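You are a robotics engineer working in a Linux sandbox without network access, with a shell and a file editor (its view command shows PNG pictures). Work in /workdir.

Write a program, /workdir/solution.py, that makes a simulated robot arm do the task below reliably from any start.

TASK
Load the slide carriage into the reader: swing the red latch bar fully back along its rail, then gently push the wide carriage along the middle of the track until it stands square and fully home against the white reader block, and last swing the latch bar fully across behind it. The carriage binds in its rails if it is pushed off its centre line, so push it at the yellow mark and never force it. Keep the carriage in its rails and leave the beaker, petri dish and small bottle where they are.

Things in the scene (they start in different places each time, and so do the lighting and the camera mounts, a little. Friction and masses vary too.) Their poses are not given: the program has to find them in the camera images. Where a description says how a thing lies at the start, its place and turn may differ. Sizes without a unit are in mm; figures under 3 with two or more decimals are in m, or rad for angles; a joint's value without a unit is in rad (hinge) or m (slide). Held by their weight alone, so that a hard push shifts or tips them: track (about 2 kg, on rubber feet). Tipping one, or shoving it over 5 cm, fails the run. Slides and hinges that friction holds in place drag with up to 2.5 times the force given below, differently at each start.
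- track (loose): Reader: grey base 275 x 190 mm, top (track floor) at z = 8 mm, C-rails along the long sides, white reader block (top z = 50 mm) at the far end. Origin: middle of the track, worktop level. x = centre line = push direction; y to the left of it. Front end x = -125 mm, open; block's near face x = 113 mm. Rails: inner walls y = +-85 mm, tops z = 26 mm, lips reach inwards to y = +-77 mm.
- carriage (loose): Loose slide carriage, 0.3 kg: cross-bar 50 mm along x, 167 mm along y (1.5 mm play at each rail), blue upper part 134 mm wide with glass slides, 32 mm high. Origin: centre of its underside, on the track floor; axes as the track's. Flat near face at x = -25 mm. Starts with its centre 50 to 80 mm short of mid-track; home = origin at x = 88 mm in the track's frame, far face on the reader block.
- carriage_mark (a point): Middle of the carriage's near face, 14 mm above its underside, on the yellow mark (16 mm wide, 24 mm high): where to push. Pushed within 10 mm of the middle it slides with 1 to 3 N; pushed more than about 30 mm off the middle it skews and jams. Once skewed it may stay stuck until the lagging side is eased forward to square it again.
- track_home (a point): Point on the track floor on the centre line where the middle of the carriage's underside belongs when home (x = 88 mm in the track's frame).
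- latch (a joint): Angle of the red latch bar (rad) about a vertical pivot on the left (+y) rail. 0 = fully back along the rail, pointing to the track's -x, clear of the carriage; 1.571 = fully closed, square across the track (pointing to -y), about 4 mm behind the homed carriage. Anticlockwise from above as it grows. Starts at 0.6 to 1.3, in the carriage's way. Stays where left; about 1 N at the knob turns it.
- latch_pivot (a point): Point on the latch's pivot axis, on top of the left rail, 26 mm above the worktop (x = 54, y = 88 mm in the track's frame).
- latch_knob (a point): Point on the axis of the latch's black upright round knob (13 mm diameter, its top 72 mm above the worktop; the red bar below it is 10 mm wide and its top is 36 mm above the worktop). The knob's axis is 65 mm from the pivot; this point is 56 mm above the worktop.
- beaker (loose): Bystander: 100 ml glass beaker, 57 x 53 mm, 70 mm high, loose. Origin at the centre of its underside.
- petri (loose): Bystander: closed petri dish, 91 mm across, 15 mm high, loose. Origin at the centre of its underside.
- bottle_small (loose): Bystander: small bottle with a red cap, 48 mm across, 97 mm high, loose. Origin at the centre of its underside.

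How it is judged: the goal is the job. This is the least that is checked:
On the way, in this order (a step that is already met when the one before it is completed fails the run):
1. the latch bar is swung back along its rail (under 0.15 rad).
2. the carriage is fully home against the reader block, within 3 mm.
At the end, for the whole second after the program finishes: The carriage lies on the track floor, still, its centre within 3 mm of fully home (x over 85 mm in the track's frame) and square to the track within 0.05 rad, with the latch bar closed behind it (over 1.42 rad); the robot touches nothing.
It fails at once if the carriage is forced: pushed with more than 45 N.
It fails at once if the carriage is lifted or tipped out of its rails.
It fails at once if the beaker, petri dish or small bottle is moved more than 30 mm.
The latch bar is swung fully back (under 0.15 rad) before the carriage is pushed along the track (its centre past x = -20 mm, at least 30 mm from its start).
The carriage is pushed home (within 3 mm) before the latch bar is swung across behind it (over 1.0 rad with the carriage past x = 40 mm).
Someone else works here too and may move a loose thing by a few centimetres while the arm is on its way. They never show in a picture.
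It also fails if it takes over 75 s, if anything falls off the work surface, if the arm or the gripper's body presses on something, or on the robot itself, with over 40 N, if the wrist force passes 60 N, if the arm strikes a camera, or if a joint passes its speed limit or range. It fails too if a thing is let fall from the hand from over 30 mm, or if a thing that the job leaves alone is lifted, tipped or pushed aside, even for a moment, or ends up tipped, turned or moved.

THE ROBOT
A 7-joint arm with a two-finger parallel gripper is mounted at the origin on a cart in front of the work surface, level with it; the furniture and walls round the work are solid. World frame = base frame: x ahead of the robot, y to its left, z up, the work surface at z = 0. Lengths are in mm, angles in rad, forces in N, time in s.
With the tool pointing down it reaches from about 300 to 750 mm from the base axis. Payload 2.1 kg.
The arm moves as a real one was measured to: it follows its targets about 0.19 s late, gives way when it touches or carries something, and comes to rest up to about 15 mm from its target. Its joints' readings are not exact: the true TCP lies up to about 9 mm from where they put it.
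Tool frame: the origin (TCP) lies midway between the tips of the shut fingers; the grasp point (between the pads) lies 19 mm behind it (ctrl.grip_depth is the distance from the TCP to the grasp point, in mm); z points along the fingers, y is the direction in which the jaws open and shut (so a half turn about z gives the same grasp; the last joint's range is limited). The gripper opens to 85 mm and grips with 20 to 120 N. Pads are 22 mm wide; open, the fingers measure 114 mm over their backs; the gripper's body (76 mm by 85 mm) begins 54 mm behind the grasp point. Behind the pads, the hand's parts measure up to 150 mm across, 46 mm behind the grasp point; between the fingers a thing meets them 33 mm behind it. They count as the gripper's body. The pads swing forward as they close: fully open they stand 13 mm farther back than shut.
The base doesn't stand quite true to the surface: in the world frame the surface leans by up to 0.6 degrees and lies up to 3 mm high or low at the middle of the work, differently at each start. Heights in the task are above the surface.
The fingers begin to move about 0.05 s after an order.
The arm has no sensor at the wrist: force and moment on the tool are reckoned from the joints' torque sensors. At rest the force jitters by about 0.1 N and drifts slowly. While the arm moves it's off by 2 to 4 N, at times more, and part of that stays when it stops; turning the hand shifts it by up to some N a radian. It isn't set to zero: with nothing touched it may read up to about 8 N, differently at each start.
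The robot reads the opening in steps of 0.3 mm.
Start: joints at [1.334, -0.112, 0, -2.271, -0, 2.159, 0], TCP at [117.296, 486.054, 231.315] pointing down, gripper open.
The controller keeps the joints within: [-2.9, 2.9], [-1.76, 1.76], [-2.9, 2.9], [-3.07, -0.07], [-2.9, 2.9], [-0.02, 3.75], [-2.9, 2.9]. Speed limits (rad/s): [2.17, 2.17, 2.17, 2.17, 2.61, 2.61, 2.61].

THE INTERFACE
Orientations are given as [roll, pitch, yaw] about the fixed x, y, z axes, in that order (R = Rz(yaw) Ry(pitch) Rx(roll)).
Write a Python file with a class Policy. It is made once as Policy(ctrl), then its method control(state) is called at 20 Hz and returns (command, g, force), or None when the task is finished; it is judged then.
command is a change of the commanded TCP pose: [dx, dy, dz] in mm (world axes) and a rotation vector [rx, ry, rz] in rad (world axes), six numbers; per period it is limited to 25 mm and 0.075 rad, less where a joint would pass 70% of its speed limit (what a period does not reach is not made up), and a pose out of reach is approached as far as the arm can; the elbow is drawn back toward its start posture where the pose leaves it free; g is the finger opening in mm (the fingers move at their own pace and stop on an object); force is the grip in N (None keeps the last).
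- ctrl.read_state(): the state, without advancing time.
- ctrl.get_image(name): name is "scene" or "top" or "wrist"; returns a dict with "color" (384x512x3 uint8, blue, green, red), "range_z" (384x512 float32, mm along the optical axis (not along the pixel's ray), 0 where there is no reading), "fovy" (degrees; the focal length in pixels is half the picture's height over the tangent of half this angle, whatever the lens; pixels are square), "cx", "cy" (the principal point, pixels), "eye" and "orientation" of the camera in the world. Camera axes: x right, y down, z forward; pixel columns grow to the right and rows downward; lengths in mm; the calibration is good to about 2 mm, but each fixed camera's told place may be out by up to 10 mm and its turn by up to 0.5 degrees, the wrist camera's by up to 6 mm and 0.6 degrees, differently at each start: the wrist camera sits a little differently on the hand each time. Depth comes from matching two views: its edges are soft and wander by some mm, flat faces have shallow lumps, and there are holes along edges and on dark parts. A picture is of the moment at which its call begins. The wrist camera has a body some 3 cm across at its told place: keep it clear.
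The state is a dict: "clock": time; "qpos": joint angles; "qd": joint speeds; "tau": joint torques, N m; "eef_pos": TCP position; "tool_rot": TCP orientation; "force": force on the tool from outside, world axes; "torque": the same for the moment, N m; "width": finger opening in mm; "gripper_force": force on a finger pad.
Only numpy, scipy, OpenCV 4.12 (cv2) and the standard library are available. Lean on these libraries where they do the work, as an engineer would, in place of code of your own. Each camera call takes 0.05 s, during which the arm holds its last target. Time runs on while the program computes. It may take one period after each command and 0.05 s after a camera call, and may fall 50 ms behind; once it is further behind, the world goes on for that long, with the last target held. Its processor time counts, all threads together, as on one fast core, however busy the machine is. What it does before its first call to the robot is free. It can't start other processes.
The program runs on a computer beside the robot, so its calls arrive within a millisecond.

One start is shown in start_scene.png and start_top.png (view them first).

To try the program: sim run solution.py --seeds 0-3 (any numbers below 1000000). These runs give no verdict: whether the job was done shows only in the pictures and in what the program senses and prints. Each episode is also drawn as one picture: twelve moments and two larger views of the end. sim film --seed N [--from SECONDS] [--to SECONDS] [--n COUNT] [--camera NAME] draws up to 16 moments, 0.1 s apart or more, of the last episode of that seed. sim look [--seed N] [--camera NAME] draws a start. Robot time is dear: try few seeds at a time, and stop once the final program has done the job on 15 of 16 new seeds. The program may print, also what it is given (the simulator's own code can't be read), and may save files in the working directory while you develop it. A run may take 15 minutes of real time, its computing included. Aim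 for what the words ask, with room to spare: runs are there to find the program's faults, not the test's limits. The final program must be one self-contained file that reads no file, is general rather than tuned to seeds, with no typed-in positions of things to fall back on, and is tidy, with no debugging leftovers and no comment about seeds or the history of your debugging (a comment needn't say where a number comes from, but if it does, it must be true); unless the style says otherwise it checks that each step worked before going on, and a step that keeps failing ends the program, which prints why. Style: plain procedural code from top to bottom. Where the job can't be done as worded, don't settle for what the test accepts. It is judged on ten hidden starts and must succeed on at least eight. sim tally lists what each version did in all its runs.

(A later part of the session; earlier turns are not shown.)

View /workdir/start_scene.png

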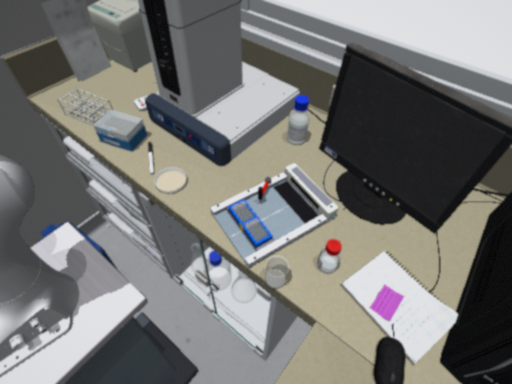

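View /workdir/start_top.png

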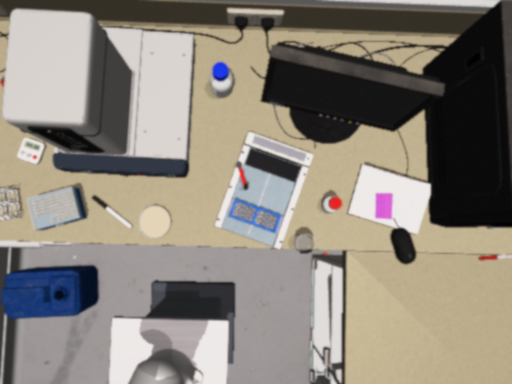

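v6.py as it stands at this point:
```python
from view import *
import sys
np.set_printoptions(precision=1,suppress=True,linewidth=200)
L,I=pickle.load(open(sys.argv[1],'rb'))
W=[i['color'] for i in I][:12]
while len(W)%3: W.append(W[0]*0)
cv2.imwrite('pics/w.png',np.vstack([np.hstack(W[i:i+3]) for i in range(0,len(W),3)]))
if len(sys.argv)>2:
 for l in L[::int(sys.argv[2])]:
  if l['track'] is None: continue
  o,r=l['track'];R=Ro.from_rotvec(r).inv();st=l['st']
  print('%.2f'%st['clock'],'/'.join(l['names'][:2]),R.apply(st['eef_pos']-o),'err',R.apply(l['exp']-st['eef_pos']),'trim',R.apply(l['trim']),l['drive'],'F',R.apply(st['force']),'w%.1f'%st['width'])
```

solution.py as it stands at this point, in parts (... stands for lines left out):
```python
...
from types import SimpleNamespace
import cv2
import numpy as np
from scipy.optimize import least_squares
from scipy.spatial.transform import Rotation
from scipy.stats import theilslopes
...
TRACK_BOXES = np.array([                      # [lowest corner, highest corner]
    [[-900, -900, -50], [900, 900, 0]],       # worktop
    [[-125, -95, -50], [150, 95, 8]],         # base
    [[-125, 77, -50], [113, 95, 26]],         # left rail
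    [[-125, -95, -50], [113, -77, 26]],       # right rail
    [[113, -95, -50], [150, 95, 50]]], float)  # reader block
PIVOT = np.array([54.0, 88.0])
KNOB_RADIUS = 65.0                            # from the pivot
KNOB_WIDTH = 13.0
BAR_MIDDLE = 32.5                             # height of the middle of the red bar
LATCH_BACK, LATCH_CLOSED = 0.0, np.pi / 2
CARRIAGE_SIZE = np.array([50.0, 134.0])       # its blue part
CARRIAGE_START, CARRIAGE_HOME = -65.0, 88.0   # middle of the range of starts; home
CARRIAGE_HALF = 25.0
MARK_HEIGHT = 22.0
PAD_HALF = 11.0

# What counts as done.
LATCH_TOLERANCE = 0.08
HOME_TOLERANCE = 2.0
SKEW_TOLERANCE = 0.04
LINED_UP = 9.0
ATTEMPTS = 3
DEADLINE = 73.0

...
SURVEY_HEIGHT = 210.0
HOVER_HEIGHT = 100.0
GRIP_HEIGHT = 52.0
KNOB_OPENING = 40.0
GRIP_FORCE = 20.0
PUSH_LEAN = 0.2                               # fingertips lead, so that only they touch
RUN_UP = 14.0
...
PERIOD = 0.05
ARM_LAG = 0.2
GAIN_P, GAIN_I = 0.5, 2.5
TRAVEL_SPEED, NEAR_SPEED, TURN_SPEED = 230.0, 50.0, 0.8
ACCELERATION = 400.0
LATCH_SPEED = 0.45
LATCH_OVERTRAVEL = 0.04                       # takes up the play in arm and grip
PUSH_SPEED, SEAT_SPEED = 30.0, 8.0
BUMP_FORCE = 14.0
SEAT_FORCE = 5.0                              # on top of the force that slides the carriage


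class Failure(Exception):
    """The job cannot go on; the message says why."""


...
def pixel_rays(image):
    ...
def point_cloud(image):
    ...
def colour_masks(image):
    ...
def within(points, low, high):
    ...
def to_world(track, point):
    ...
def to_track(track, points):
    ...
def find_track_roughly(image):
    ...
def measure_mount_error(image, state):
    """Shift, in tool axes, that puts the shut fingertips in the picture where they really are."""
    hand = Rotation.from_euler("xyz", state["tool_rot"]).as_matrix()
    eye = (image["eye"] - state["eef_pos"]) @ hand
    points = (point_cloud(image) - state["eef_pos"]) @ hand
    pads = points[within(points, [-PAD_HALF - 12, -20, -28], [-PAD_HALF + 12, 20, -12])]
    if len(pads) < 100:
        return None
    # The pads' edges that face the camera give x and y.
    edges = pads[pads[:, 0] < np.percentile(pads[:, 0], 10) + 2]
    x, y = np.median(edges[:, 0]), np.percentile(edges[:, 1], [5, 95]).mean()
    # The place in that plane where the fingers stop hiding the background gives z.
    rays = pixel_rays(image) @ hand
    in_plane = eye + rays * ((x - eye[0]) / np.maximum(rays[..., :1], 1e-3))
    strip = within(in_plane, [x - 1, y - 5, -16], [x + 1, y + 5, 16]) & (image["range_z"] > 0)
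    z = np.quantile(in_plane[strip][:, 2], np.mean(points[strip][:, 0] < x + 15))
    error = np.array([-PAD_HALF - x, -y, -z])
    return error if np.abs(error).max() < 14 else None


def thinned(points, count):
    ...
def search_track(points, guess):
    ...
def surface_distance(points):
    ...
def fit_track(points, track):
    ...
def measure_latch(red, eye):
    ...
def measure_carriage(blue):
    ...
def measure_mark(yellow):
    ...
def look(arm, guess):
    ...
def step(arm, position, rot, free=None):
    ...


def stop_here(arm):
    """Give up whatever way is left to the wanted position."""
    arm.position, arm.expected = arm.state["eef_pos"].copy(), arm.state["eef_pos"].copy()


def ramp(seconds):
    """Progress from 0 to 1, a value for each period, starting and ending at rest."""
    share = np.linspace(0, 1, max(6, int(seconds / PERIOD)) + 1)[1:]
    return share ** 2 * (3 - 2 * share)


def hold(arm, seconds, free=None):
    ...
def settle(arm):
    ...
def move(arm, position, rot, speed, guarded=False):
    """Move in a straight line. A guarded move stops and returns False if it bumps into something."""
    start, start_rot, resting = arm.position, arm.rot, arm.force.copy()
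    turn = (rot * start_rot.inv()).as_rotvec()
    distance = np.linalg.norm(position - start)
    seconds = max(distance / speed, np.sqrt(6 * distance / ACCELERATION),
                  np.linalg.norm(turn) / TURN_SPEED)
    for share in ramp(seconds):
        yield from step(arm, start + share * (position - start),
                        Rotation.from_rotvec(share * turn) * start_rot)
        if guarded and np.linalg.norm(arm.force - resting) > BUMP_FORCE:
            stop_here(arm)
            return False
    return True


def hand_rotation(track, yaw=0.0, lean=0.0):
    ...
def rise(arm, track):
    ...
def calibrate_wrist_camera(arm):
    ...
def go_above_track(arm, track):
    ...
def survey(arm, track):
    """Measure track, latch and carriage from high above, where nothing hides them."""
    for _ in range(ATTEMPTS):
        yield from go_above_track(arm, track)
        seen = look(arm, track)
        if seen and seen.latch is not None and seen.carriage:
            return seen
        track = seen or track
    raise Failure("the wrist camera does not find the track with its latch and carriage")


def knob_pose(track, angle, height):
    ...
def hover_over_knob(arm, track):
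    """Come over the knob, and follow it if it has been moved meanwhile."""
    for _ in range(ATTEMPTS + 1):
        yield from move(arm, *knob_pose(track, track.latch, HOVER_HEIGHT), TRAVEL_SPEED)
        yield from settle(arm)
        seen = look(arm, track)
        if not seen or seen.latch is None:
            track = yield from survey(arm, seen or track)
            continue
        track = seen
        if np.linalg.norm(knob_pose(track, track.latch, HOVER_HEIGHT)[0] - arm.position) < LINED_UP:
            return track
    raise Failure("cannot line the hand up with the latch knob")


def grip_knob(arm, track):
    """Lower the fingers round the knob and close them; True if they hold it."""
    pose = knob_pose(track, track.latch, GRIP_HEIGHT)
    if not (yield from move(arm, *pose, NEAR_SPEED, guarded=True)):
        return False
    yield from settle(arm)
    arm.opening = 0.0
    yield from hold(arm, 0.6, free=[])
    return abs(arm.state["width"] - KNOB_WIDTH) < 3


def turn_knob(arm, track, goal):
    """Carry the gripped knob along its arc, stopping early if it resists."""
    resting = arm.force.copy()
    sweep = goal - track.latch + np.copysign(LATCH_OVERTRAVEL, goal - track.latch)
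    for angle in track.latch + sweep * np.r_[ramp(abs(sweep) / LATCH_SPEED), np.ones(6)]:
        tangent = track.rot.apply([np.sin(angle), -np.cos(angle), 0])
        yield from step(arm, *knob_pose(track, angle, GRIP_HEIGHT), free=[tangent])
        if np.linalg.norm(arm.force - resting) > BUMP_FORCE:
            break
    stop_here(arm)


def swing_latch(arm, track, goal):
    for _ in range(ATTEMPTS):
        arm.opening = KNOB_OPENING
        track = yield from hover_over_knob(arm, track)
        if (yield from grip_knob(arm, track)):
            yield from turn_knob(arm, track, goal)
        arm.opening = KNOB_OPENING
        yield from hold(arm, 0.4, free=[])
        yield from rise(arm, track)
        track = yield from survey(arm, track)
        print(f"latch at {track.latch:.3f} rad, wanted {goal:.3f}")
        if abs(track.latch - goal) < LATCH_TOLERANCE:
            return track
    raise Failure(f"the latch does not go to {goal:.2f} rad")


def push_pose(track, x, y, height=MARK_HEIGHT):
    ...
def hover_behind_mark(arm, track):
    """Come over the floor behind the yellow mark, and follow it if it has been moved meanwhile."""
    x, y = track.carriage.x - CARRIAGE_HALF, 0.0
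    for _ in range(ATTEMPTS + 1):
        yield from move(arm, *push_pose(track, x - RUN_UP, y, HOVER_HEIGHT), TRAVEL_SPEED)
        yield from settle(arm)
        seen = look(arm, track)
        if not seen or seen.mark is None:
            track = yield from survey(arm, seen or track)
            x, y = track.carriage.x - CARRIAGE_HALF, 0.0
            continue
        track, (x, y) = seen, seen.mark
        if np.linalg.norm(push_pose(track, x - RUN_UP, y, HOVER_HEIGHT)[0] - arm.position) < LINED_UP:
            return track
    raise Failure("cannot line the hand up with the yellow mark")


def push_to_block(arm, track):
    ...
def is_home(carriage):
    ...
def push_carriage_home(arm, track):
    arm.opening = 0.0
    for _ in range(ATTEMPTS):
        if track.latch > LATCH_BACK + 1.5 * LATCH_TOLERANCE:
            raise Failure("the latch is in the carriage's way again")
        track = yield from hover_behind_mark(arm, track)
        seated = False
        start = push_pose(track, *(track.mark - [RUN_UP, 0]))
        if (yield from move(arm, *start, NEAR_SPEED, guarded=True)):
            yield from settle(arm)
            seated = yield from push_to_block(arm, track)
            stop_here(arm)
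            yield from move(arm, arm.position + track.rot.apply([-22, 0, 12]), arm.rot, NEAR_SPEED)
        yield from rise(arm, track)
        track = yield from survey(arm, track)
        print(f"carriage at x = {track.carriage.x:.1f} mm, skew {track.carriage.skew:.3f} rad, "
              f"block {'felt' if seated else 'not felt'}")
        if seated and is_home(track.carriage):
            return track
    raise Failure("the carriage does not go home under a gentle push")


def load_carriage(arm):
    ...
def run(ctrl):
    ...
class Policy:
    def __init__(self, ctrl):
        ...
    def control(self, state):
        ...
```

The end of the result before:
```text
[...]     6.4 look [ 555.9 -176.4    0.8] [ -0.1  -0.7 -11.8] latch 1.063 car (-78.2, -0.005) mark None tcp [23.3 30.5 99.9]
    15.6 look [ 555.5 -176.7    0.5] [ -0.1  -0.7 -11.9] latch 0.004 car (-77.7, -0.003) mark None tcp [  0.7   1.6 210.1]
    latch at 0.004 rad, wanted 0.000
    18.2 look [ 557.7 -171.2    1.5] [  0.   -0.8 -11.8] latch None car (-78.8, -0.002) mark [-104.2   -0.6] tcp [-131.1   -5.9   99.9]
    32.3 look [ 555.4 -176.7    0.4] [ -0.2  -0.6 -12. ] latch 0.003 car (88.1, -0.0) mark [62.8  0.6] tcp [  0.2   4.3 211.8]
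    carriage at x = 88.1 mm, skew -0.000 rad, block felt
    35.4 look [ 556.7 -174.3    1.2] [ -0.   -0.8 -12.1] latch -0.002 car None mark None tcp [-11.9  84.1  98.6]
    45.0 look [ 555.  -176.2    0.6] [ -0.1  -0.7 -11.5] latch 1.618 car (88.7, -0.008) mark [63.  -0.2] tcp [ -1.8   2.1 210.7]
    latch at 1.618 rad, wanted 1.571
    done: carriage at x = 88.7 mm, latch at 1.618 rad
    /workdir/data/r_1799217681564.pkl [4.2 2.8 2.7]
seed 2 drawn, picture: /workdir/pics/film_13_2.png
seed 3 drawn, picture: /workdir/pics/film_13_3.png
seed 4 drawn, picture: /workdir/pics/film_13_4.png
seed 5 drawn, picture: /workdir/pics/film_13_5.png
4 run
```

```bash
cd /workdir; python3 v6.py data/r_1799217681564.pkl 5 | grep -E "knob|push_to|hold/swing|rise|move/push" | grep -v hover
```

View /workdir/pics/film_13_5.png

```text
6.72 move/grip_knob [ 24.4  30.6 100.4] err [-1.8  0.2 -1.3] trim [ 6.6 -0.4  1.6] [0. 0.] F [ 4.4 -2.8 -0.4] w40.1
6.97 move/grip_knob [24.1 31.8 93.6] err [-1.4 -0.7 -4.2] trim [ 5.7 -0.5 -0.7] [0. 0.] F [ 4.1 -1.5  0.2] w40.1
7.22 move/grip_knob [23.1 31.1 71.7] err [-0.5  0.   1.6] trim [ 5.  -0.8 -3.1] [0. 0.] F [ 3.1 -4.8 -0.2] w40.1
7.47 move/grip_knob [22.3 31.4 52.9] err [ 0.2 -0.3  6.2] trim [ 4.8 -0.8 -2.4] [0. 0.] F [ 2.8 -3.1 -0.5] w40.1
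8.72 hold/grip_knob [24.  32.2 51. ] err [-1.6 -1.   1. ] trim [ 4.7 -2.3  4.6] [0. 0.] F [ 4.3 -4.2  1.6] w12.1
8.97 hold/grip_knob [24.  32.2 51. ] err [-1.6 -1.   1. ] trim [ 4.7 -2.3  4.6] [0. 0.] F [ 2.7 -3.3 -0.8] w12.1
9.22 turn_knob/swing_latch [24.  32.2 51. ] err [-1.7 -0.9  1. ] trim [ 4.7 -2.3  4.6] [-0.3  0. ] F [ 3.1 -3.1 -0.3] w12.1
9.47 turn_knob/swing_latch [23.9 32.2 51. ] err [-3.3  0.   1. ] trim [ 4.7 -2.3  4.6] [-1.5  0. ] F [ 2.1 -4.3  0.9] w12.1
9.72 turn_knob/swing_latch [19.3 35.  51. ] err [-2.8  0.1  1. ] trim [ 4.7 -2.3  4.6] [-3.9  0. ] F [ 4.5 -3.  -0.2] w12.1
9.97 turn_knob/swing_latch [12.4 40.4 51.1] err [-1.9 -0.5  0.9] trim [ 4.7 -2.3  4.6] [-5.9  0. ] F [ 4.3 -6.6 -1.2] w12.1
10.22 turn_knob/swing_latch [ 5.3 47.8 51.3] err [-1.2 -0.9  0.7] trim [ 4.7 -2.3  4.6] [-7.3  0. ] F [ 4.6 -6.7 -0.1] w12.1
10.47 turn_knob/swing_latch [-1.1 56.9 51.4] err [-0.8 -1.4  0.6] trim [ 4.7 -2.3  4.6] [-8.3  0. ] F [ 3.1 -5.6  0.4] w12.1
10.72 turn_knob/swing_latch [-5.8 66.9 51.6] err [-0.6 -1.8  0.4] trim [ 4.7 -2.3  4.6] [-8.8  0. ] F [ 3.7 -9.6  0.6] w12.1
10.97 turn_knob/swing_latch [-8.6 76.6 51.7] err [-0.6 -2.2  0.3] trim [ 4.7 -2.3  4.6] [-8.8  0. ] F [ 1.5 -8.1  0.8] w12.1
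11.22 turn_knob/swing_latch [-9.7 84.8 51.8] err [-0.8 -2.4  0.2] trim [ 4.7 -2.3  4.6] [-8.4  0. ] F [ 1.7 -8.6  0.8] w12.1
11.47 turn_knob/swing_latch [-10.   90.   51.8] err [-0.9 -2.2  0.2] trim [ 4.7 -2.3  4.6] [-7.6  0. ] F [ 1.4 -6.6  0.7] w12.1
11.72 turn_knob/swing_latch [-10.   90.2  51.8] err [-1.  -0.2  0.2] trim [ 4.7 -2.3  4.6] [-7.  0.] F [ 0.4 -6.7  0.8] w12.1
11.97 hold/swing_latch [-9.7 90.2 52. ] err [-0.3 -0.  -0.1] trim [ 4.7 -2.3  4.6] [-7.  0.] F [ 2.2 -4.4 -0.4] w25.4
12.22 hold/swing_latch [-9.4 88.2 52. ] err [-0.6  2.  -0.2] trim [ 4.7 -2.3  4.6] [-7.  0.] F [ 3.3 -3.8 -1. ] w40.1
12.47 move/rise [-9.4 88.9 52.1] err [-0.6  1.2  2. ] trim [ 4.3 -1.   5. ] [0. 0.] F [ 3.  -4.6 -1.9] w40.1
12.72 move/rise [-4.7 91.7 62.1] err [-5.3 -1.6  3.2] trim [ 3.2 -1.1  7.5] [0. 0.] F [ 2.5 -5.4 -0.6] w40.1
12.97 move/rise [-2.9 91.1 84.2] err [-7.1 -1.  -2.4] trim [ 0.8 -1.7  9.7] [0. 0.] F [ 3.9 -4.8 -1.1] w40.1
18.43 move/push_carriage_home [-130.9   -6.    99.8] err [ 2.5  0.7 -2.7] trim [ 3.7 -3.8  2.9] [0. 0.] F [ 2.  -2.1 -2. ] w0.0
18.68 move/push_carriage_home [-130.    -6.4   96.8] err [ 1.6  1.3 -3.6] trim [ 5.1 -3.2  0.6] [0. 0.] F [ 1.  -2.7 -0.1] w0.0
18.93 move/push_carriage_home [-129.3   -7.3   83.7] err [ 0.8  2.8 -1.8] trim [ 5.9 -1.9 -1.9] [0. 0.] F [ 2.7 -3.2  2. ] w0.0
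19.18 move/push_carriage_home [-129.5   -4.    63.6] err [0.9 0.5 1.8] trim [ 6.3 -0.4 -4.1] [0. 0.] F [ 0.3 -1.4  1.2] w0.0
19.43 move/push_carriage_home [-130.8   -0.4   43.2] err [ 2.  -1.9  4. ] trim [ 7.2 -0.6 -4.5] [0. 0.] F [ 4.5 -3.9  0.8] w0.0
19.68 move/push_carriage_home [-129.1    1.4   28. ] err [ 0.2 -2.7  3.7] trim [ 8.  -2.1 -4.1] [0. 0.] F [ 4.  -2.1  1.1] w0.0
20.93 push_to_block/push_carriage_home [-127.5   -0.7   18.4] err [-1.5  0.1  1.5] trim [ 5.2 -3.   2. ] [-0.4  0.4] F [ 2.8 -3.7  1. ] w0.0
21.18 push_to_block/push_carriage_home [-127.5   -0.7   18.4] err [0.  0.1 1.4] trim [ 5.2 -3.   2. ] [-0.9  1.3] F [ 2.9 -4.   1.2] w0.0
21.43 push_to_block/push_carriage_home [-123.1   -0.9   20.6] err [ 0.3  0.3 -0.8] trim [ 5.2 -3.   2. ] [0.1 1.8] F [ 2.8 -2.   0.7] w0.0
21.68 push_to_block/push_carriage_home [-114.4   -1.    24.5] err [-1.7  0.4 -4.7] trim [ 5.2 -3.   2. ] [0.5 0.2] F [ 2.3 -3.   0.1] w0.0
21.93 push_to_block/push_carriage_home [-109.7   -0.6   22.5] err [ 1.  -0.1 -2.7] trim [ 5.2 -3.   2. ] [ 1.2 -2.1] F [ 0.7 -1.9  0.7] w0.0
22.18 push_to_block/push_carriage_home [-99.6  -0.3  21.2] err [-1.6 -0.3 -1.4] trim [ 5.2 -3.   2. ] [ 2.2 -3.5] F [ 0.8 -1.9  0.7] w0.0
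22.43 push_to_block/push_carriage_home [-92.   -0.2  20.2] err [-1.7 -0.5 -0.3] trim [ 5.2 -3.   2. ] [ 1.9 -4. ] F [ 1.7 -2.5  2.7] w0.0
22.68 push_to_block/push_carriage_home [-85.2  -0.5  20.1] err [-1.  -0.2 -0.3] trim [ 5.2 -3.   2. ] [ 2.  -4.2] F [ 0.2 -1.8  1.2] w0.0
22.93 push_to_block/push_carriage_home [-77.3  -0.9  20. ] err [-1.4  0.2 -0.2] trim [ 5.2 -3.   2. ] [ 2.2 -4.4] F [ 0.4 -3.4  0.8] w0.0
23.18 push_to_block/push_carriage_home [-69.7  -1.   20. ] err [-1.5  0.4 -0.1] trim [ 5.2 -3.   2. ] [ 2.2 -4.5] F [ 0.6 -3.9  0.3] w0.0
23.43 push_to_block/push_carriage_home [-62.3  -0.9  20. ] err [-1.4  0.2 -0.1] trim [ 5.2 -3.   2. ] [ 2.2 -4.6] F [ 0.3 -2.7  2.1] w0.0
23.68 push_to_block/push_carriage_home [-54.8  -0.8  19.9] err [-1.4  0.1 -0.1] trim [ 5.2 -3.   2. ] [ 2.3 -4.6] F [-0.5 -4.2  1. ] w0.0
23.93 push_to_block/push_carriage_home [-47.4  -0.9  19.8] err [-1.4  0.2 -0. ] trim [ 5.2 -3.   2. ] [ 2.3 -4.7] F [ 0.4 -4.4  0.7] w0.0
24.18 push_to_block/push_carriage_home [-39.9  -0.9  19.8] err [-1.3  0.3  0. ] trim [ 5.2 -3.   2. ] [ 2.4 -4.7] F [-0.  -4.4  2.5] w0.0
24.43 push_to_block/push_carriage_home [-32.4  -1.   19.7] err [-1.4  0.3  0.1] trim [ 5.2 -3.   2. ] [ 2.5 -4.7] F [-0.5 -2.8  1. ] w0.0
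24.68 push_to_block/push_carriage_home [-24.9  -1.1  19.7] err [-1.3  0.5  0.1] trim [ 5.2 -3.   2. ] [ 2.6 -4.6] F [ 0.8 -3.7  0.9] w0.0
24.93 push_to_block/push_carriage_home [-17.5  -1.3  19.7] err [-1.3  0.7  0.1] trim [ 5.2 -3.   2. ] [ 2.7 -4.5] F [ 0.6 -3.2 -1.1] w0.0
25.18 push_to_block/push_carriage_home [-10.   -1.5  19.6] err [-1.3  0.8  0.2] trim [ 5.2 -3.   2. ] [ 2.9 -4.4] F [ 2.4 -3.5  0.2] w0.0
25.43 push_to_block/push_carriage_home [-2.5 -1.7 19.6] err [-1.2  1.   0.2] trim [ 5.2 -3.   2. ] [ 3.  -4.3] F [ 0.  -3.4  0.9] w0.0
25.68 push_to_block/push_carriage_home [ 5.  -1.8 19.6] err [-1.2  1.2  0.3] trim [ 5.2 -3.   2. ] [ 3.2 -4.2] F [ 0.1 -2.6  1.7] w0.0
25.93 push_to_block/push_carriage_home [12.5 -2.  19.5] err [-1.2  1.3  0.3] trim [ 5.2 -3.   2. ] [ 3.4 -4. ] F [-0.1 -3.3  1.5] w0.0
26.18 push_to_block/push_carriage_home [20.  -2.2 19.5] err [-1.2  1.5  0.3] trim [ 5.2 -3.   2. ] [ 3.5 -3.8] F [ 0.9 -4.   1.2] w0.0
26.43 push_to_block/push_carriage_home [27.5 -2.3 19.5] err [-1.2  1.7  0.3] trim [ 5.2 -3.   2. ] [ 3.7 -3.6] F [ 1.5 -2.8  0.1] w0.0
26.68 push_to_block/push_carriage_home [34.9 -2.5 19.5] err [-1.4  1.9  0.3] trim [ 5.2 -3.   2. ] [ 3.8 -3.4] F [ 0.5 -3.3  0.7] w0.0
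26.93 push_to_block/push_carriage_home [40.9 -2.6 19.4] err [-1.7  2.   0.4] trim [ 5.2 -3.   2. ] [ 3.5 -3.2] F [-1.  -1.8  0.8] w0.0
27.18 push_to_block/push_carriage_home [44.3 -2.7 19.4] err [-1.1  2.1  0.4] trim [ 5.2 -3.   2. ] [ 3.1 -2.9] F [ 1.2 -3.  -0.1] w0.0
27.43 push_to_block/push_carriage_home [46.6 -2.7 19.4] err [-0.6  2.1  0.4] trim [ 5.2 -3.   2. ] [ 2.9 -2.6] F [-0.2 -3.6  0.1] w0.0
27.68 push_to_block/push_carriage_home [48.5 -2.8 19.4] err [-0.4  2.2  0.4] trim [ 5.2 -3.   2. ] [ 2.9 -2.4] F [-0.2 -4.1  0.3] w0.0
27.93 push_to_block/push_carriage_home [50.4 -2.8 19.4] err [-0.3  2.2  0.4] trim [ 5.2 -3.   2. ] [ 2.9 -2.1] F [-0.3 -4.  -0.6] w0.0
28.18 push_to_block/push_carriage_home [51.6 -2.9 19.4] err [0.6 2.3 0.4] trim [ 5.2 -3.   2. ] [ 3.1 -1.9] F [-1.3 -4.2 -0.6] w0.0
28.43 push_to_block/push_carriage_home [51.7 -2.9 19.5] err [2.5 2.3 0.3] trim [ 5.2 -3.   2. ] [ 4.2 -1.7] F [-2.6 -4.2  0.9] w0.0
28.68 push_to_block/push_carriage_home [51.7 -3.  19.6] err [4.4 2.3 0.3] trim [ 5.2 -3.   2. ] [ 6.3 -1.5] F [-5.6 -3.6  2.6] w0.0
28.93 move/push_carriage_home [51.4 -3.1 19.4] err [-2.   0.1  1.5] trim [ 4.8 -3.   2.3] [0. 0.] F [-0.9 -3.3  2.1] w0.0
29.18 move/push_carriage_home [45.8 -2.6 21.3] err [-6.  -0.4  4.8] trim [ 2.3 -2.7  4.5] [0. 0.] F [ 2.9 -3.5 -0.8] w0.0
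29.43 move/rise [33.7 -1.5 30.7] err [-1.4 -1.5 -0.2] trim [-0.1 -2.9  6.6] [0. 0.] F [ 1.8 -3.7 -0.8] w0.0
29.68 move/rise [30.9 -1.6 37.6] err [-0.6 -1.4 -0.4] trim [-0.6 -3.9  6.8] [0. 0.] F [ 1.4 -3.1 -0.1] w0.0
29.93 move/rise [35.1 -2.9 50.2] err [-5.2 -0.1  0.5] trim [-2.1 -4.5  8.8] [0. 0.] F [ 2.5 -4.  -0. ] w0.0
30.18 move/rise [33.7 -2.6 71.9] err [-3.9 -0.4 -3.8] trim [-4.7 -4.4 10.3] [0. 0.] F [ 3.4 -2.6 -1.8] w0.0
30.43 move/rise [30.7 -2.7 90.8] err [-1.  -0.3 -6. ] trim [-6.4 -4.7  9.2] [0. 0.] F [ 3.8 -2.1  0. ] w0.0
35.65 move/grip_knob [-11.9  84.1  98.6] err [ 0.3  1.2 -0. ] trim [ 5.1 -1.2  1.4] [0. 0.] F [ 2.6 -5.  -0.7] w40.1
35.90 move/grip_knob [-10.7  84.4  95.3] err [-0.8  1.4 -4.7] trim [ 5.1 -0.3 -0.3] [0. 0.] F [ 2.6 -4.8 -0.2] w40.1
36.15 move/grip_knob [-11.3  86.4  74.2] err [0.  0.4 0.4] trim [ 4.7  0.5 -2.8] [0. 0.] F [ 3.7 -3.9 -1.1] w40.1
36.40 move/grip_knob [-12.   87.6  53.1] err [0.9 0.1 6.5] trim [ 5.   0.7 -2.7] [0. 0.] F [ 2.4 -5.8  0.4] w40.1
37.65 hold/grip_knob [-10.5  88.8  50.4] err [-0.5 -0.7  1.6] trim [5.4 0.4 4. ] [0. 0.] F [-4.2 -7.4  2.2] w12.1
37.90 hold/grip_knob [-10.5  88.8  50.6] err [-0.5 -0.7  1.4] trim [5.4 0.4 4. ] [0. 0.] F [ 1.1 -6.9 -0.8] w12.1
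38.15 turn_knob/swing_latch [-10.5  88.8  50.6] err [-0.5 -0.8  1.4] trim [5.4 0.4 4. ] [0.3 0. ] F [ 1.1 -6.7 -0.7] w12.1
38.40 turn_knob/swing_latch [-10.5  88.8  50.6] err [-0.4 -2.1  1.4] trim [5.4 0.4 4. ] [1.1 0. ] F [ 0.8 -6.3 -1. ] w12.1
38.65 turn_knob/swing_latch [-10.4  85.7  50.5] err [-0.3 -2.7  1.5] trim [5.4 0.4 4. ] [3.3 0. ] F [-2.3 -5.7  1.1] w12.1
38.90 turn_knob/swing_latch [-10.1  78.7  50.4] err [ 0.1 -1.6  1.6] trim [5.4 0.4 4. ] [5.3 0. ] F [ 3.4 -2.6 -1.9] w12.1
39.15 turn_knob/swing_latch [-8.5 70.8 50.4] err [ 0.4 -1.3  1.6] trim [5.4 0.4 4. ] [7.3 0. ] F [ 4.  -2.9 -3.6] w12.1
39.40 turn_knob/swing_latch [-5.2 61.5 50.3] err [ 0.4 -0.5  1.7] trim [5.4 0.4 4. ] [9.1 0. ] F [ 2.6 -1.6 -3.1] w12.1
39.65 turn_knob/swing_latch [ 0.1 51.9 50.2] err [0.1 0.3 1.8] trim [5.4 0.4 4. ] [10.5  0. ] F [ 0.2 -2.6 -3.2] w12.1
39.90 turn_knob/swing_latch [ 7. 43. 50.] err [-0.   0.7  2. ] trim [5.4 0.4 4. ] [11.7  0. ] F [-0.3 -2.7 -2.5] w12.1
40.15 turn_knob/swing_latch [15.5 35.3 49.9] err [-0.4  1.2  2.1] trim [5.4 0.4 4. ] [12.6  0. ] F [-0.1 -2.7 -2.3] w12.1
40.40 turn_knob/swing_latch [24.8 29.3 49.8] err [-0.8  1.5  2.2] trim [5.4 0.4 4. ] [13.3  0. ] F [-2.5 -4.1 -0.8] w12.1
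40.65 turn_knob/swing_latch [34.9 25.1 49.7] err [-2.   1.8  2.3] trim [5.4 0.4 4. ] [13.6  0. ] F [-1.5 -2.8 -1. ] w12.1
40.90 turn_knob/swing_latch [43.6 22.9 49.6] err [-2.4  1.6  2.4] trim [5.4 0.4 4. ] [13.1  0. ] F [-3.3 -4.1 -0.4] w12.1
41.15 turn_knob/swing_latch [50.7 22.1 49.6] err [-2.5  1.4  2.4] trim [5.4 0.4 4. ] [12.4  0. ] F [-0.6 -4.4 -0.7] w12.1
41.40 turn_knob/swing_latch [53.9 22.  49.5] err [-0.7  1.2  2.5] trim [5.4 0.4 4. ] [11.6  0. ] F [-2.3 -3.5 -0.8] w12.1
41.65 turn_knob/swing_latch [54.  21.9 49.5] err [1.8 1.2 2.5] trim [5.4 0.4 4. ] [12.3  0. ] F [-3.5 -2.4 -1.6] w12.1
41.90 hold/swing_latch [54.1 21.9 49.5] err [-0.1 -0.   0. ] trim [5.4 0.4 4. ] [13.4  0. ] F [-4.7 -3.4 -0.5] w12.1
42.15 hold/swing_latch [58.1 22.9 51.3] err [-4.2 -1.  -1.8] trim [5.4 0.4 4. ] [13.4  0. ] F [ 2.6 -2.5 -0.4] w40.1
42.40 move/rise [58.1 23.1 51. ] err [-4.2 -1.2 -1.1] trim [ 3.9 -0.1  3.4] [0. 0.] F [ 2.7 -2.9 -0.1] w40.1
42.65 move/rise [57.6 21.8 52.2] err [-3.6  0.1  5. ] trim [ 1.8 -0.5  4.9] [0. 0.] F [ 1.9 -3.2 -1. ] w40.1
42.90 move/rise [61.5 21.8 70.9] err [-7.5  0.1  1.3] trim [-0.8 -0.2  7.4] [0. 0.] F [ 3.2 -4.4 -2.8] w40.1
43.15 move/rise [59.2 22.5 93.2] err [-5.2 -0.6 -4.9] trim [-3.4  0.   8.5] [0. 0.] F [ 1.8 -3.4 -2. ] w40.1
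```

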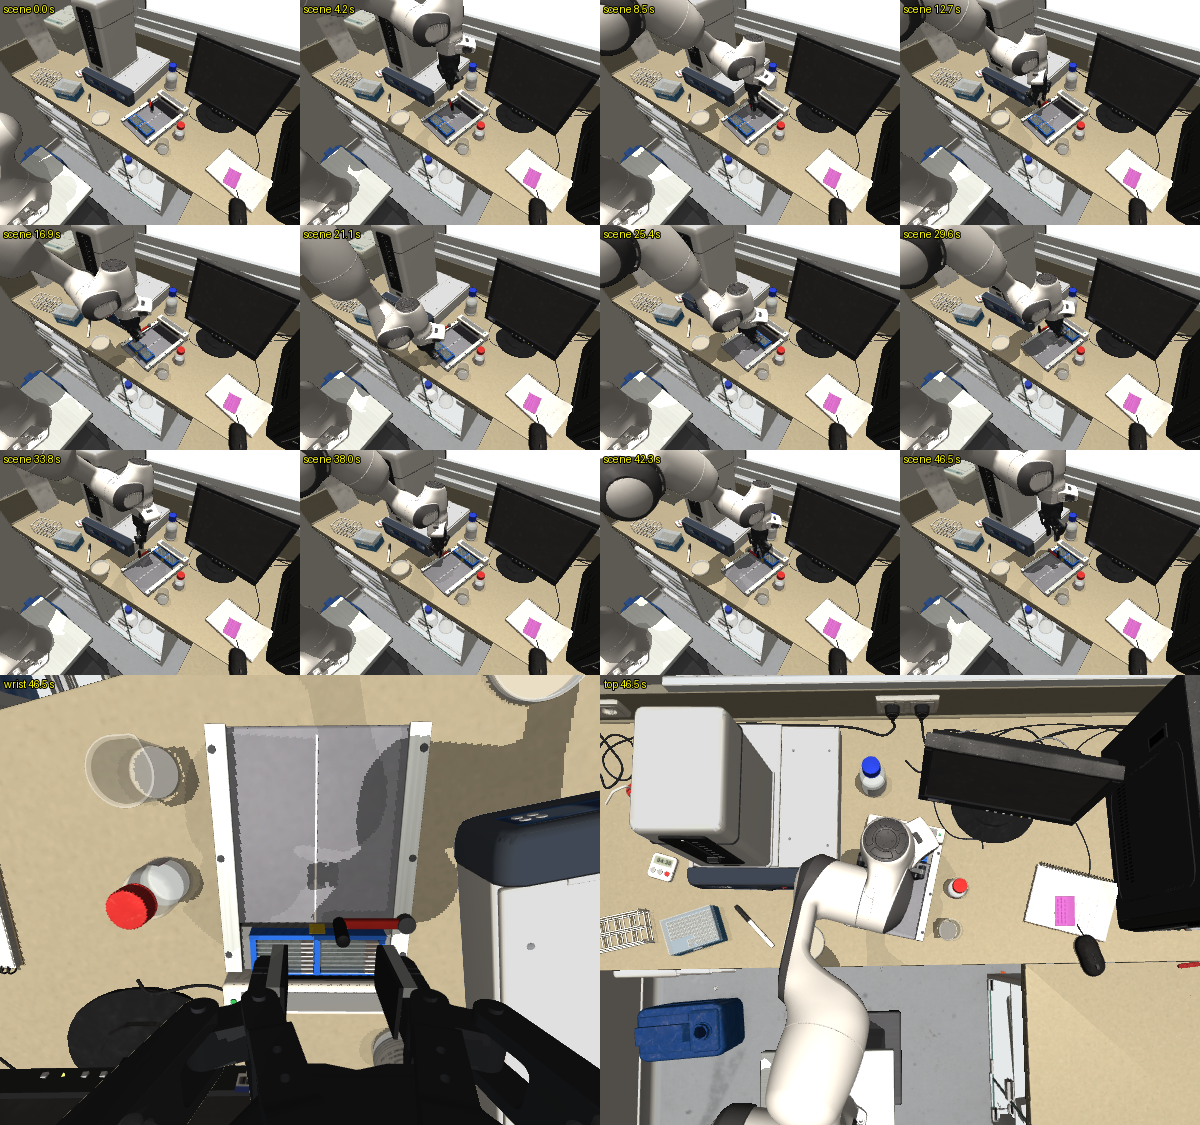

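```bash
cd /workdir; python3 - <<'E'
s=open('solution.py').read()
def rep(a,b):
    global s
    assert s.count(a)==1,a
    s=s.replace(a,b)
rep("LATCH_TOLERANCE = 0.08","LATCH_TOLERANCE = 0.06")
rep("        if abs(track.latch - goal) < LATCH_TOLERANCE:\n","        short = track.latch - goal if goal == LATCH_BACK else goal - track.latch\n        if short < LATCH_TOLERANCE:\n")
rep("LATCH_BACK + 1.5 * LATCH_TOLERANCE","LATCH_BACK + 2 * LATCH_TOLERANCE")
open('solution.py','w').write(s)
E
cat > inj1.py <<'E'
_hb=hover_behind_mark
def hover_behind_mark(arm,track):
    t=yield from _hb(arm,track)
    if 'i' not in G: G['i']=1; t.mark=t.mark+[0,40]; print('INJECT')
    return t
E
cat > inj2.py <<'E'
_hk=hover_over_knob
def hover_over_knob(arm,track):
    t=yield from _hk(arm,track)
    if 'i' not in G: G['i']=1; t.origin=t.origin+[15,20,0]; print('INJECT')
    return t
E
cat solution.py hooks.py inj1.py > dev.py; sim run dev.py --seeds 6-7;cat solution.py hooks.py inj2.py > dev.py; sim run dev.py --seeds 8
```

```text
seed 6: ran (55.38 s, 0.53 s of it while the program computed)
  peaks (forces smoothed over 0.04 s; joint_speed as a share of its limit): {'wrist_N': 14.85, 'joint_speed': 0.5}
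  printed:
    4.8 look [ 509.8 -240.8    3. ] [-0.9 -0.4 -9.7] latch 1.118 car (-49.6, 0.008) mark None tcp [ 15.4   1.9 207.4]
    6.7 look [ 510.  -239.9    3.6] [-0.9 -0.4 -9.2] latch 1.137 car (-49.6, -0.001) mark None tcp [25.5 27.4 98.8]
    16.0 look [ 509.6 -241.2    3.3] [-0.9 -0.4 -9.3] latch -0.004 car (-49.8, 0.0) mark None tcp [  1.4   2.5 210.3]
    latch at -0.004 rad, wanted 0.000
    18.6 look [ 511.3 -235.9    4. ] [-0.9 -0.5 -9.5] latch None car (-50.7, 0.005) mark [-76.   -0.8] tcp [-102.5   -5.4   99. ]
    INJECT
    27.0 look [ 509.9 -240.8    3.2] [-0.9 -0.5 -9.4] latch 0.007 car (-41.0, -0.105) mark None tcp [  2.5   3.4 209.3]
    carriage at x = -41.0 mm, skew -0.105 rad, block not felt
    29.5 look [ 511.3 -235.9    4. ] [-0.9 -0.5 -9.5] latch None car (-41.7, -0.103) mark [-66.9   2. ] tcp [-93.7  -5.   98.2]
    42.0 look [ 509.7 -241.1    3.2] [-0.9 -0.4 -9.4] latch -0.0 car (88.2, -0.0) mark [62.4  0.9] tcp [  0.2   5.  211.6]
    carriage at x = 88.2 mm, skew -0.000 rad, block felt
    44.3 look [ 511.  -237.7    4.1] [-0.8 -0.1 -9.4] latch -0.002 car None mark None tcp [-12.7  83.7  98.4]
    53.9 look [ 509.4 -241.3    3.3] [-1.  -0.4 -8.9] latch 1.614 car (88.5, -0.015) mark [63.4  0.3] tcp [ -0.4   4.1 210.9]
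    latch at 1.614 rad, wanted 1.571
    done: carriage at x = 88.5 mm, latch at 1.614 rad
    /workdir/data/r_1799217800440.pkl [0.1 3.1 9.9]
seed 7: ran (54.74 s, 0.54 s of it while the program computed)
  peaks (forces smoothed over 0.04 s; joint_speed as a share of its limit): {'wrist_N': 13.09, 'joint_speed': 0.51}
  printed:
    4.7 look [ 536.  -186.6    2.7] [  0.   -1.3 -13.2] latch 0.627 car (-69.7, -0.003) mark None tcp [ -2.4   7.6 207.7]
    6.7 look [ 536.7 -185.9    3.3] [ -0.3  -1.2 -12.9] latch 0.609 car (-70.2, 0.003) mark None tcp [ 0.5 49.  98.7]
    14.8 look [ 535.9 -186.9    2.8] [ -0.   -1.3 -12.9] latch 0.001 car (-69.8, -0.002) mark None tcp [  1.4   3.6 210.4]
    latch at 0.001 rad, wanted 0.000
    17.4 look [ 538.  -180.     4.3] [ -0.   -1.4 -12.8] latch None car (-71.2, -0.002) mark [-96.5  -0.7] tcp [-122.    -7.2   99. ]
    INJECT
    25.1 look [ 536.5 -186.8    2.8] [ -0.1  -1.3 -13. ] latch 0.003 car (-62.3, -0.1) mark None tcp [  2.    5.9 209.8]
    carriage at x = -62.3 mm, skew -0.100 rad, block not felt
    27.7 look [ 538.  -180.     4.2] [  0.   -1.3 -12.9] latch None car (-63.1, -0.099) mark [-88.3   1.5] tcp [-114.    -7.2   98.9]
    41.4 look [ 535.9 -186.7    2.8] [ -0.1  -1.3 -12.9] latch 0.009 car (88.6, -0.002) mark [62.9  0.9] tcp [  0.1   6.1 212.2]
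    carriage at x = 88.6 mm, skew -0.002 rad, block felt
    43.7 look [ 537.5 -184.9    3.9] [ -0.3  -1.1 -13. ] latch -0.002 car None mark None tcp [-13.   83.9  98.7]
    53.3 look [ 535.7 -186.4    2.8] [ -0.1  -1.3 -12.9] latch 1.622 car (88.8, -0.005) mark [63.4  0.5] tcp [ -0.8   2.8 211.1]
    latch at 1.622 rad, wanted 1.571
    done: carriage at x = 88.8 mm, latch at 1.622 rad
    /workdir/data/r_1799217800875.pkl [ 0.1 -0.6  7.2]
seed 6 drawn, picture: /workdir/pics/film_15_6.png
seed 7 drawn, picture: /workdir/pics/film_15_7.png
2 run
seed 8: ran (44.86 s, 0.41 s of it while the program computed)
  peaks (forces smoothed over 0.04 s; joint_speed as a share of its limit): {'wrist_N': 26.45, 'joint_speed': 0.5}
  printed:
    4.7 look [ 521.1 -184.     2.6] [-0.4 -0.5  0.8] latch 0.649 car (-51.7, -0.0) mark None tcp [ 12.9   0.1 207.7]
    7.1 look [ 522.2 -183.5    2.5] [-0.7 -0.8  0.9] latch 0.602 car (-52.0, 0.002) mark None tcp [ 1.8 48.9 99.7]
    INJECT
    15.3 look [ 530.5 -176.1    2.9] [-0.5 -0.6 -0.8] latch 0.012 car (-51.8, 0.002) mark None tcp [  6.7  14.6 209.5]
    latch at 0.012 rad, wanted 0.000
    17.8 look [ 531.9 -171.9    2.8] [-0.4 -0.6 -0.8] latch None car (-54.6, 0.002) mark [-80.   -0.7] tcp [-105.2   -3.6   99.9]
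    31.4 look [ 530.2 -176.     2.7] [-0.5 -0.5 -0.9] latch 0.013 car (88.0, 0.001) mark [62.5  0.8] tcp [  1.1   3.6 210.9]
    carriage at x = 88.0 mm, skew 0.001 rad, block felt
    33.8 look [ 531.6 -174.4    3. ] [-0.8 -0.8 -1. ] latch -0.008 car None mark None tcp [-12.5  84.  100. ]
    43.4 look [ 529.5 -176.     2.9] [-0.5 -0.5 -0.7] latch 1.625 car (89.1, -0.013) mark [63.4  0.6] tcp [ -1.5   3.8 210.2]
    latch at 1.625 rad, wanted 1.571
    done: carriage at x = 89.1 mm, latch at 1.625 rad
    /workdir/data/r_1799217864996.pkl [-0.9 -0.8  7. ]
seed 8 drawn, picture: /workdir/pics/film_16_8.png
1 run
```

```bash
cd /workdir; python3 - <<'E'
s=open('solution.py').read()
def rep(a,b):
    global s
    assert s.count(a)==1,a
    s=s.replace(a,b)
rep('''    arm.opening = 0.0
    yield from hold(arm, 0.6, free=[])
    return abs(arm.state["width"] - KNOB_WIDTH) < 3
''','''    seen = look(arm, track)
    if seen and not lined_up(arm, knob_pose(seen, track.latch, GRIP_HEIGHT)):
        return False
    resting = arm.force.copy()
    arm.opening = 0.0
    yield from hold(arm, 0.6, free=[])
    return abs(arm.state["width"] - KNOB_WIDTH) < 3 and not resisted(arm, resting)
''')
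s=s.replace("np.linalg.norm(arm.force - resting) > BUMP_FORCE","resisted(arm, resting)")
rep("np.linalg.norm(knob_pose(track, track.latch, HOVER_HEIGHT)[0] - arm.position) < LINED_UP","lined_up(arm, knob_pose(track, track.latch, HOVER_HEIGHT))")
rep("np.linalg.norm(push_pose(track, x - RUN_UP, y, HOVER_HEIGHT)[0] - arm.position) < LINED_UP","lined_up(arm, push_pose(track, x - RUN_UP, y, HOVER_HEIGHT))")
rep('''def ramp(seconds):''','''def resisted(arm, resting_force):
    return np.linalg.norm(arm.force - resting_force) > BUMP_FORCE


def lined_up(arm, pose):
    return np.linalg.norm(pose[0] - arm.position) < LINED_UP


def ramp(seconds):''')
open('solution.py','w').write(s)
E
cat > inj3.py <<'E'
def load_carriage(arm):
    track=find_track_roughly(arm.ctrl.get_image("top"))
    yield from go_above_track(arm, track); calibrate_wrist_camera(arm)
    track=yield from survey(arm,track)
    yield from move(arm,to_world(track,[20,-30,100]),hand_rotation(track),200); yield from settle(arm)
    track=look(arm,track)
    yield from move(arm,to_world(track,[20,-30,22]),hand_rotation(track),50); yield from settle(arm)
    f=arm.force.copy()
    for i,z in enumerate(np.arange(22,-5,-.4)):
        yield from step(arm,to_world(track,[20,-30,z]),arm.rot)
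        if i%4==0: print(round(z,1),np.round(to_track(track,arm.state['eef_pos']),1),np.round(arm.force-f,1))
        if arm.force[2]-f[2]>9: break
    print('touch',np.round(to_track(track,arm.state['eef_pos']),1))
E
cat solution.py hooks.py inj3.py > dev.py; sim run dev.py --seeds 6;cat solution.py hooks.py inj2.py > dev.py; sim run dev.py --seeds 8
```

```text
seed 6: ran (12.13 s, 0.13 s of it while the program computed)
  peaks (forces smoothed over 0.04 s; joint_speed as a share of its limit): {'wrist_N': 11.99, 'joint_speed': 0.34}
  printed:
    4.8 look [ 509.8 -240.8    3. ] [-0.9 -0.4 -9.7] latch 1.118 car (-49.6, 0.008) mark None tcp [ 15.4   1.9 207.4]
    6.5 look [ 515.3 -238.8    2.8] [-0.9 -0.3 -9.2] latch 0.971 car (-55.9, -0.002) mark None tcp [ 13.9 -32.6 100.3]
    22.0 [ 21.2 -29.8  21.8] [0.  0.1 0.1]
    20.4 [ 21.1 -30.1  21.8] [0.1 0.8 0.3]
    18.8 [ 20.9 -30.2  21.3] [0.1 0.4 0.5]
    17.2 [ 20.6 -30.1  19.2] [0.9 0.6 0. ]
    15.6 [ 20.3 -30.1  16.6] [ 1.2 -1.8 -0.4]
    14.0 [ 20.2 -30.1  15.2] [ 1.6 -3.1 -0.3]
    12.4 [ 20.2 -30.1  14.1] [ 1.9 -2.6 -0.1]
    10.8 [ 20.  -30.1  12.2] [ 1.2 -1.8 -0.3]
    9.2 [ 20.1 -30.1  12. ] [ 0.3 -0.   2.3]
    7.6 [ 20.1 -30.1  12. ] [-0.2  0.3  3.8]
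    6.0 [ 20.1 -30.1  11.9] [-1.   0.6  5.8]
    4.4 [ 20.1 -30.2  11.9] [-2.1  1.1  8.4]
    touch [ 20.1 -30.1  11.9]
    /workdir/data/r_1799217923481.pkl [0.1 3.1 9.9]
seed 6 drawn, picture: /workdir/pics/film_17_6.png
1 run
seed 8: ran (52.14 s, 0.69 s of it while the program computed)
  peaks (forces smoothed over 0.04 s; joint_speed as a share of its limit): {'wrist_N': 18.5, 'joint_speed': 0.5}
  printed:
    4.7 look [ 521.1 -184.     2.6] [-0.4 -0.5  0.8] latch 0.649 car (-51.7, -0.0) mark None tcp [ 12.9   0.1 207.7]
    7.1 look [ 522.2 -183.5    2.5] [-0.7 -0.8  0.9] latch 0.602 car (-52.0, 0.002) mark None tcp [ 1.8 48.9 99.7]
    INJECT
    9.3 look [ 524.1 -182.2    2.2] [-0.7 -0.8  1. ] latch 0.577 car (-53.4, -0.0) mark None tcp [ 8.  65.  55.6]
    12.5 look [ 532.8 -173.2    2.9] [-0.5 -0.6 -1. ] latch 0.649 car (-51.8, -0.006) mark None tcp [ 11.7  12.5 209.4]
    latch at 0.649 rad, wanted 0.000
    14.2 look [ 533.3 -173.     2.5] [-0.7 -0.8 -1. ] latch 0.594 car (-51.9, 0.005) mark None tcp [  1.5  47.8 100. ]
    16.3 look [ 534.  -171.1    2.1] [-0.6 -0.8 -0.7] latch 0.59 car (-52.7, -0.003) mark None tcp [ 0.2 49.7 50.9]
    22.4 look [ 531.9 -173.3    2.8] [-0.5 -0.6 -0.8] latch 0.013 car (-52.0, -0.005) mark None tcp [  1.4   2.3 209.6]
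    latch at 0.013 rad, wanted 0.000
    25.0 look [ 533.5 -169.1    2.8] [-0.4 -0.6 -0.6] latch None car (-54.5, 0.001) mark [-79.8  -0.5] tcp [-105.5   -3.4   99.9]
    38.6 look [ 531.8 -173.1    2.7] [-0.6 -0.5 -0.9] latch 0.015 car (88.3, 0.004) mark [63.1  0.8] tcp [  1.    3.2 210.9]
    carriage at x = 88.3 mm, skew 0.004 rad, block felt
    40.9 look [ 533.4 -171.4    3. ] [-0.8 -0.8 -0.8] latch -0.004 car None mark None tcp [-12.4  84.   99.9]
    43.0 look [ 533.1 -170.4    2.6] [-0.8 -0.8 -0.8] latch -0.019 car None mark None tcp [-10.3  87.3  51. ]
    50.7 look [ 531.4 -173.     2.9] [-0.5 -0.5 -0.5] latch 1.622 car (88.8, -0.014) mark [63.   0.4] tcp [ -1.6   3.8 210.2]
    latch at 1.622 rad, wanted 1.571
    done: carriage at x = 88.8 mm, latch at 1.622 rad
    /workdir/data/r_1799217990272.pkl [-0.9 -0.8  7. ]
seed 8 drawn, picture: /workdir/pics/film_18_8.png
1 run
```

```bash
cd /workdir; cat > t3.py <<'E'
import pickle,glob,numpy as np,itertools
for f in sorted(glob.glob('data/r_*'))[2:]:
    L,I=pickle.load(open(f,'rb')); F=L[0]['st']['force'].copy()
    for l in L: l['F0']=F.copy(); F+=.5*(l['st']['force']-F); l['F']=F.copy()
    def key(l):
        n=l['names']
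        for k in('grip_knob','turn_knob','push_to_block'):
            if k in n: return k+('_close' if n[:2]==['hold','grip_knob'] else '')
        if n[:2]==['move','push_carriage_home']: return 'pmove'
    out=[]
    for k,g in itertools.groupby(L,key):
        g=list(g)
        if k: out.append('%s %.1f'%(k.replace('_knob','').replace('_to_block',''),max(np.linalg.norm(l['F']-g[0]['F0']) for l in g)))
    print(' | '.join(out))
E
python3 t3.py
```

```text
grip 3.1 | grip_close 2.0 | turn 5.2 | pmove 4.2 | push 7.1 | pmove 9.0 | grip 2.9 | grip_close 5.0 | turn 4.8
grip 5.2 | grip_close 3.0 | turn 7.0 | pmove 3.7 | push 7.5 | pmove 8.5 | grip 2.0 | grip_close 5.1 | turn 9.7
grip 2.1 | grip_close 1.6 | turn 6.0 | pmove 5.2 | push 7.8 | pmove 8.7 | grip 2.4 | grip_close 3.7 | turn 7.4
grip 1.7 | grip_close 2.3 | turn 4.1 | pmove 3.9 | push 7.2 | pmove 8.1 | grip 2.3 | grip_close 1.6 | turn 7.2
grip 3.3 | grip_close 4.7 | turn 10.0 | pmove 3.3 | push 14.0 | pmove 14.0 | pmove 4.3 | push 9.4 | pmove 8.5 | grip 3.2 | grip_close 4.6 | turn 5.7
grip 4.0 | grip_close 1.9 | turn 3.8 | pmove 2.9 | push 14.3 | pmove 14.0 | pmove 2.6 | push 8.9 | pmove 7.9 | grip 4.5 | grip_close 4.9 | turn 5.8
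grip 18.3 | grip_close 7.4 | turn 9.0 | pmove 2.6 | push 6.9 | pmove 8.3 | grip 2.8 | grip_close 2.5 | turn 10.4

grip 18.3 | grip 2.8 | grip_close 2.3 | turn 5.0 | pmove 2.5 | push 7.9 | pmove 8.8 | grip 2.0 | grip_close 2.4 | turn 9.2
```

```bash
cd /workdir; python3 - <<'E'
import re
s=open('solution.py').read()
def rep(a,b):
    global s
    assert s.count(a)==1,a
    s=s.replace(a,b)
def fn(name,new):
    global s
    m=re.search(r'^def %s\(.*?(?=\n\n\n)'%name,s,re.S|re.M); assert m,name
    s=s[:m.start()]+new.strip('\n')+s[m.end():]
fn('move','''
def straight_line(arm, position, rot, speed):
    """The poses, one for each period, that lead from the present pose to another."""
    way, turn = position - arm.position, (rot * arm.rot.inv()).as_rotvec()
    distance = np.linalg.norm(way)
    seconds = max(distance / speed, np.sqrt(6 * distance / ACCELERATION),
                  np.linalg.norm(turn) / TURN_SPEED)
    return [(arm.position + share * way, Rotation.from_rotvec(share * turn) * arm.rot)
            for share in ramp(seconds)]


def move(arm, position, rot, speed):
    for pose in straight_line(arm, position, rot, speed):
        yield from step(arm, *pose)


def descend(arm, position, rot):
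    """Go down to a pose and settle there; False, and stopped, if the fingers meet something."""
    resting = arm.force.copy()
    for pose in straight_line(arm, position, rot, NEAR_SPEED) + [(position, rot)] * 18:
        yield from step(arm, *pose)
        if resisted(arm, resting, BUMP_FORCE):
            stop_here(arm)
            return False
    return True
''')
fn('resisted','''
def resisted(arm, resting_force, limit):
    return np.linalg.norm(arm.force - resting_force) > limit
''')
s=s.replace("resisted(arm, resting)","resisted(arm, resting, JAM_FORCE)")
rep("< 3 and not resisted(arm, resting, JAM_FORCE)","< 3 and not resisted(arm, resting, BUMP_FORCE)")
rep("BUMP_FORCE = 14.0\n","BUMP_FORCE = 9.0                              # ends a move that should touch nothing\nJAM_FORCE = 14.0                              # ends a push or a swing\n")
rep('''    pose = knob_pose(track, track.latch, GRIP_HEIGHT)
    if not (yield from move(arm, *pose, NEAR_SPEED, guarded=True)):
        return False
    yield from settle(arm)
''','''    if not (yield from descend(arm, *knob_pose(track, track.latch, GRIP_HEIGHT))):
        return False
''')
rep('''        start = push_pose(track, *(track.mark - [RUN_UP, 0]))
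        if (yield from move(arm, *start, NEAR_SPEED, guarded=True)):
            yield from settle(arm)
''','''        if (yield from descend(arm, *push_pose(track, *(track.mark - [RUN_UP, 0])))):
''')
rep("PAD_HALF = 11.0\n","PAD_HALF = 11.0\nTIP_UNSEEN = 4.0                              # the fingers reach this far past their depth outline\n")
rep("[-PAD_HALF - x, -y, -z]","[-PAD_HALF - x, -y, -TIP_UNSEEN - z]")
rep(".max() < 14 else",".max() < 12 else")
open('solution.py','w').write(s)
E
cat solution.py hooks.py inj3.py > dev.py; sim run dev.py --seeds 4 | grep -E "touch|pkl";cat solution.py hooks.py inj2.py > dev.py; sim run dev.py --seeds 8
```

```text
    touch [ 19.5 -30.1   7.8]
    /workdir/data/r_1799218057125.pkl [ 1.1  1.4 -2.6]
seed 8: ran (50.52 s, 0.62 s of it while the program computed)
  peaks (forces smoothed over 0.04 s; joint_speed as a share of its limit): {'wrist_N': 8.43, 'joint_speed': 0.5}
  printed:
    4.7 look [ 521.  -184.2    6.6] [-0.4 -0.5  0.7] latch 0.641 car (-51.7, -0.004) mark None tcp [ 12.9   0.4 203.7]
    7.1 look [ 522.1 -183.8    6.5] [-0.7 -0.7  0.9] latch 0.597 car (-51.8, 0.003) mark None tcp [ 1.4 49.4 99.6]
    INJECT
    11.4 look [ 521.5 -184.8    6.9] [-0.5 -0.5  0.8] latch 0.63 car (-51.5, -0.002) mark None tcp [ 16.3  23.2 209.4]
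    latch at 0.630 rad, wanted 0.000
    13.1 look [ 522.4 -183.6    6.5] [-0.7 -0.8  1.1] latch 0.607 car (-52.0, 0.004) mark None tcp [  0.5  48.7 100.5]
    15.0 look [ 522.4 -182.9    6. ] [-0.6 -0.8  1. ] latch 0.59 car (-52.2, 0.002) mark None tcp [ 0.8 49.8 51. ]
    21.2 look [ 520.3 -184.6    6.9] [-0.5 -0.5  1. ] latch 0.02 car (-51.9, -0.0) mark None tcp [  1.5   1.6 209.5]
    latch at 0.020 rad, wanted 0.000
    23.8 look [ 521.5 -180.7    6.5] [-0.4 -0.5  1. ] latch None car (-54.4, 0.003) mark [-80.   -0.6] tcp [-104.9   -3.1  100.1]
    37.0 look [ 520.2 -184.9    6.8] [-0.6 -0.5  1. ] latch 0.01 car (88.6, 0.003) mark [63.4  1.3] tcp [  1.    3.8 210.6]
    carriage at x = 88.6 mm, skew 0.003 rad, block felt
    39.4 look [ 522.4 -183.     7. ] [-0.8 -0.8  1. ] latch -0.003 car None mark None tcp [-13.3  84.4  99.9]
    41.3 look [ 522.3 -182.     6.6] [-0.8 -0.7  1. ] latch -0.009 car None mark None tcp [-10.5  87.1  51.1]
    49.0 look [ 520.2 -184.5    6.9] [-0.5 -0.5  1.2] latch 1.607 car (88.5, -0.01) mark [63.7  0.8] tcp [ -1.3   3.3 210.1]
    latch at 1.607 rad, wanted 1.571
    done: carriage at x = 88.5 mm, latch at 1.607 rad
    /workdir/data/r_1799218116623.pkl [-0.9 -0.8  3. ]
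seed 8 drawn, picture: /workdir/pics/film_20_8.png
1 run
```

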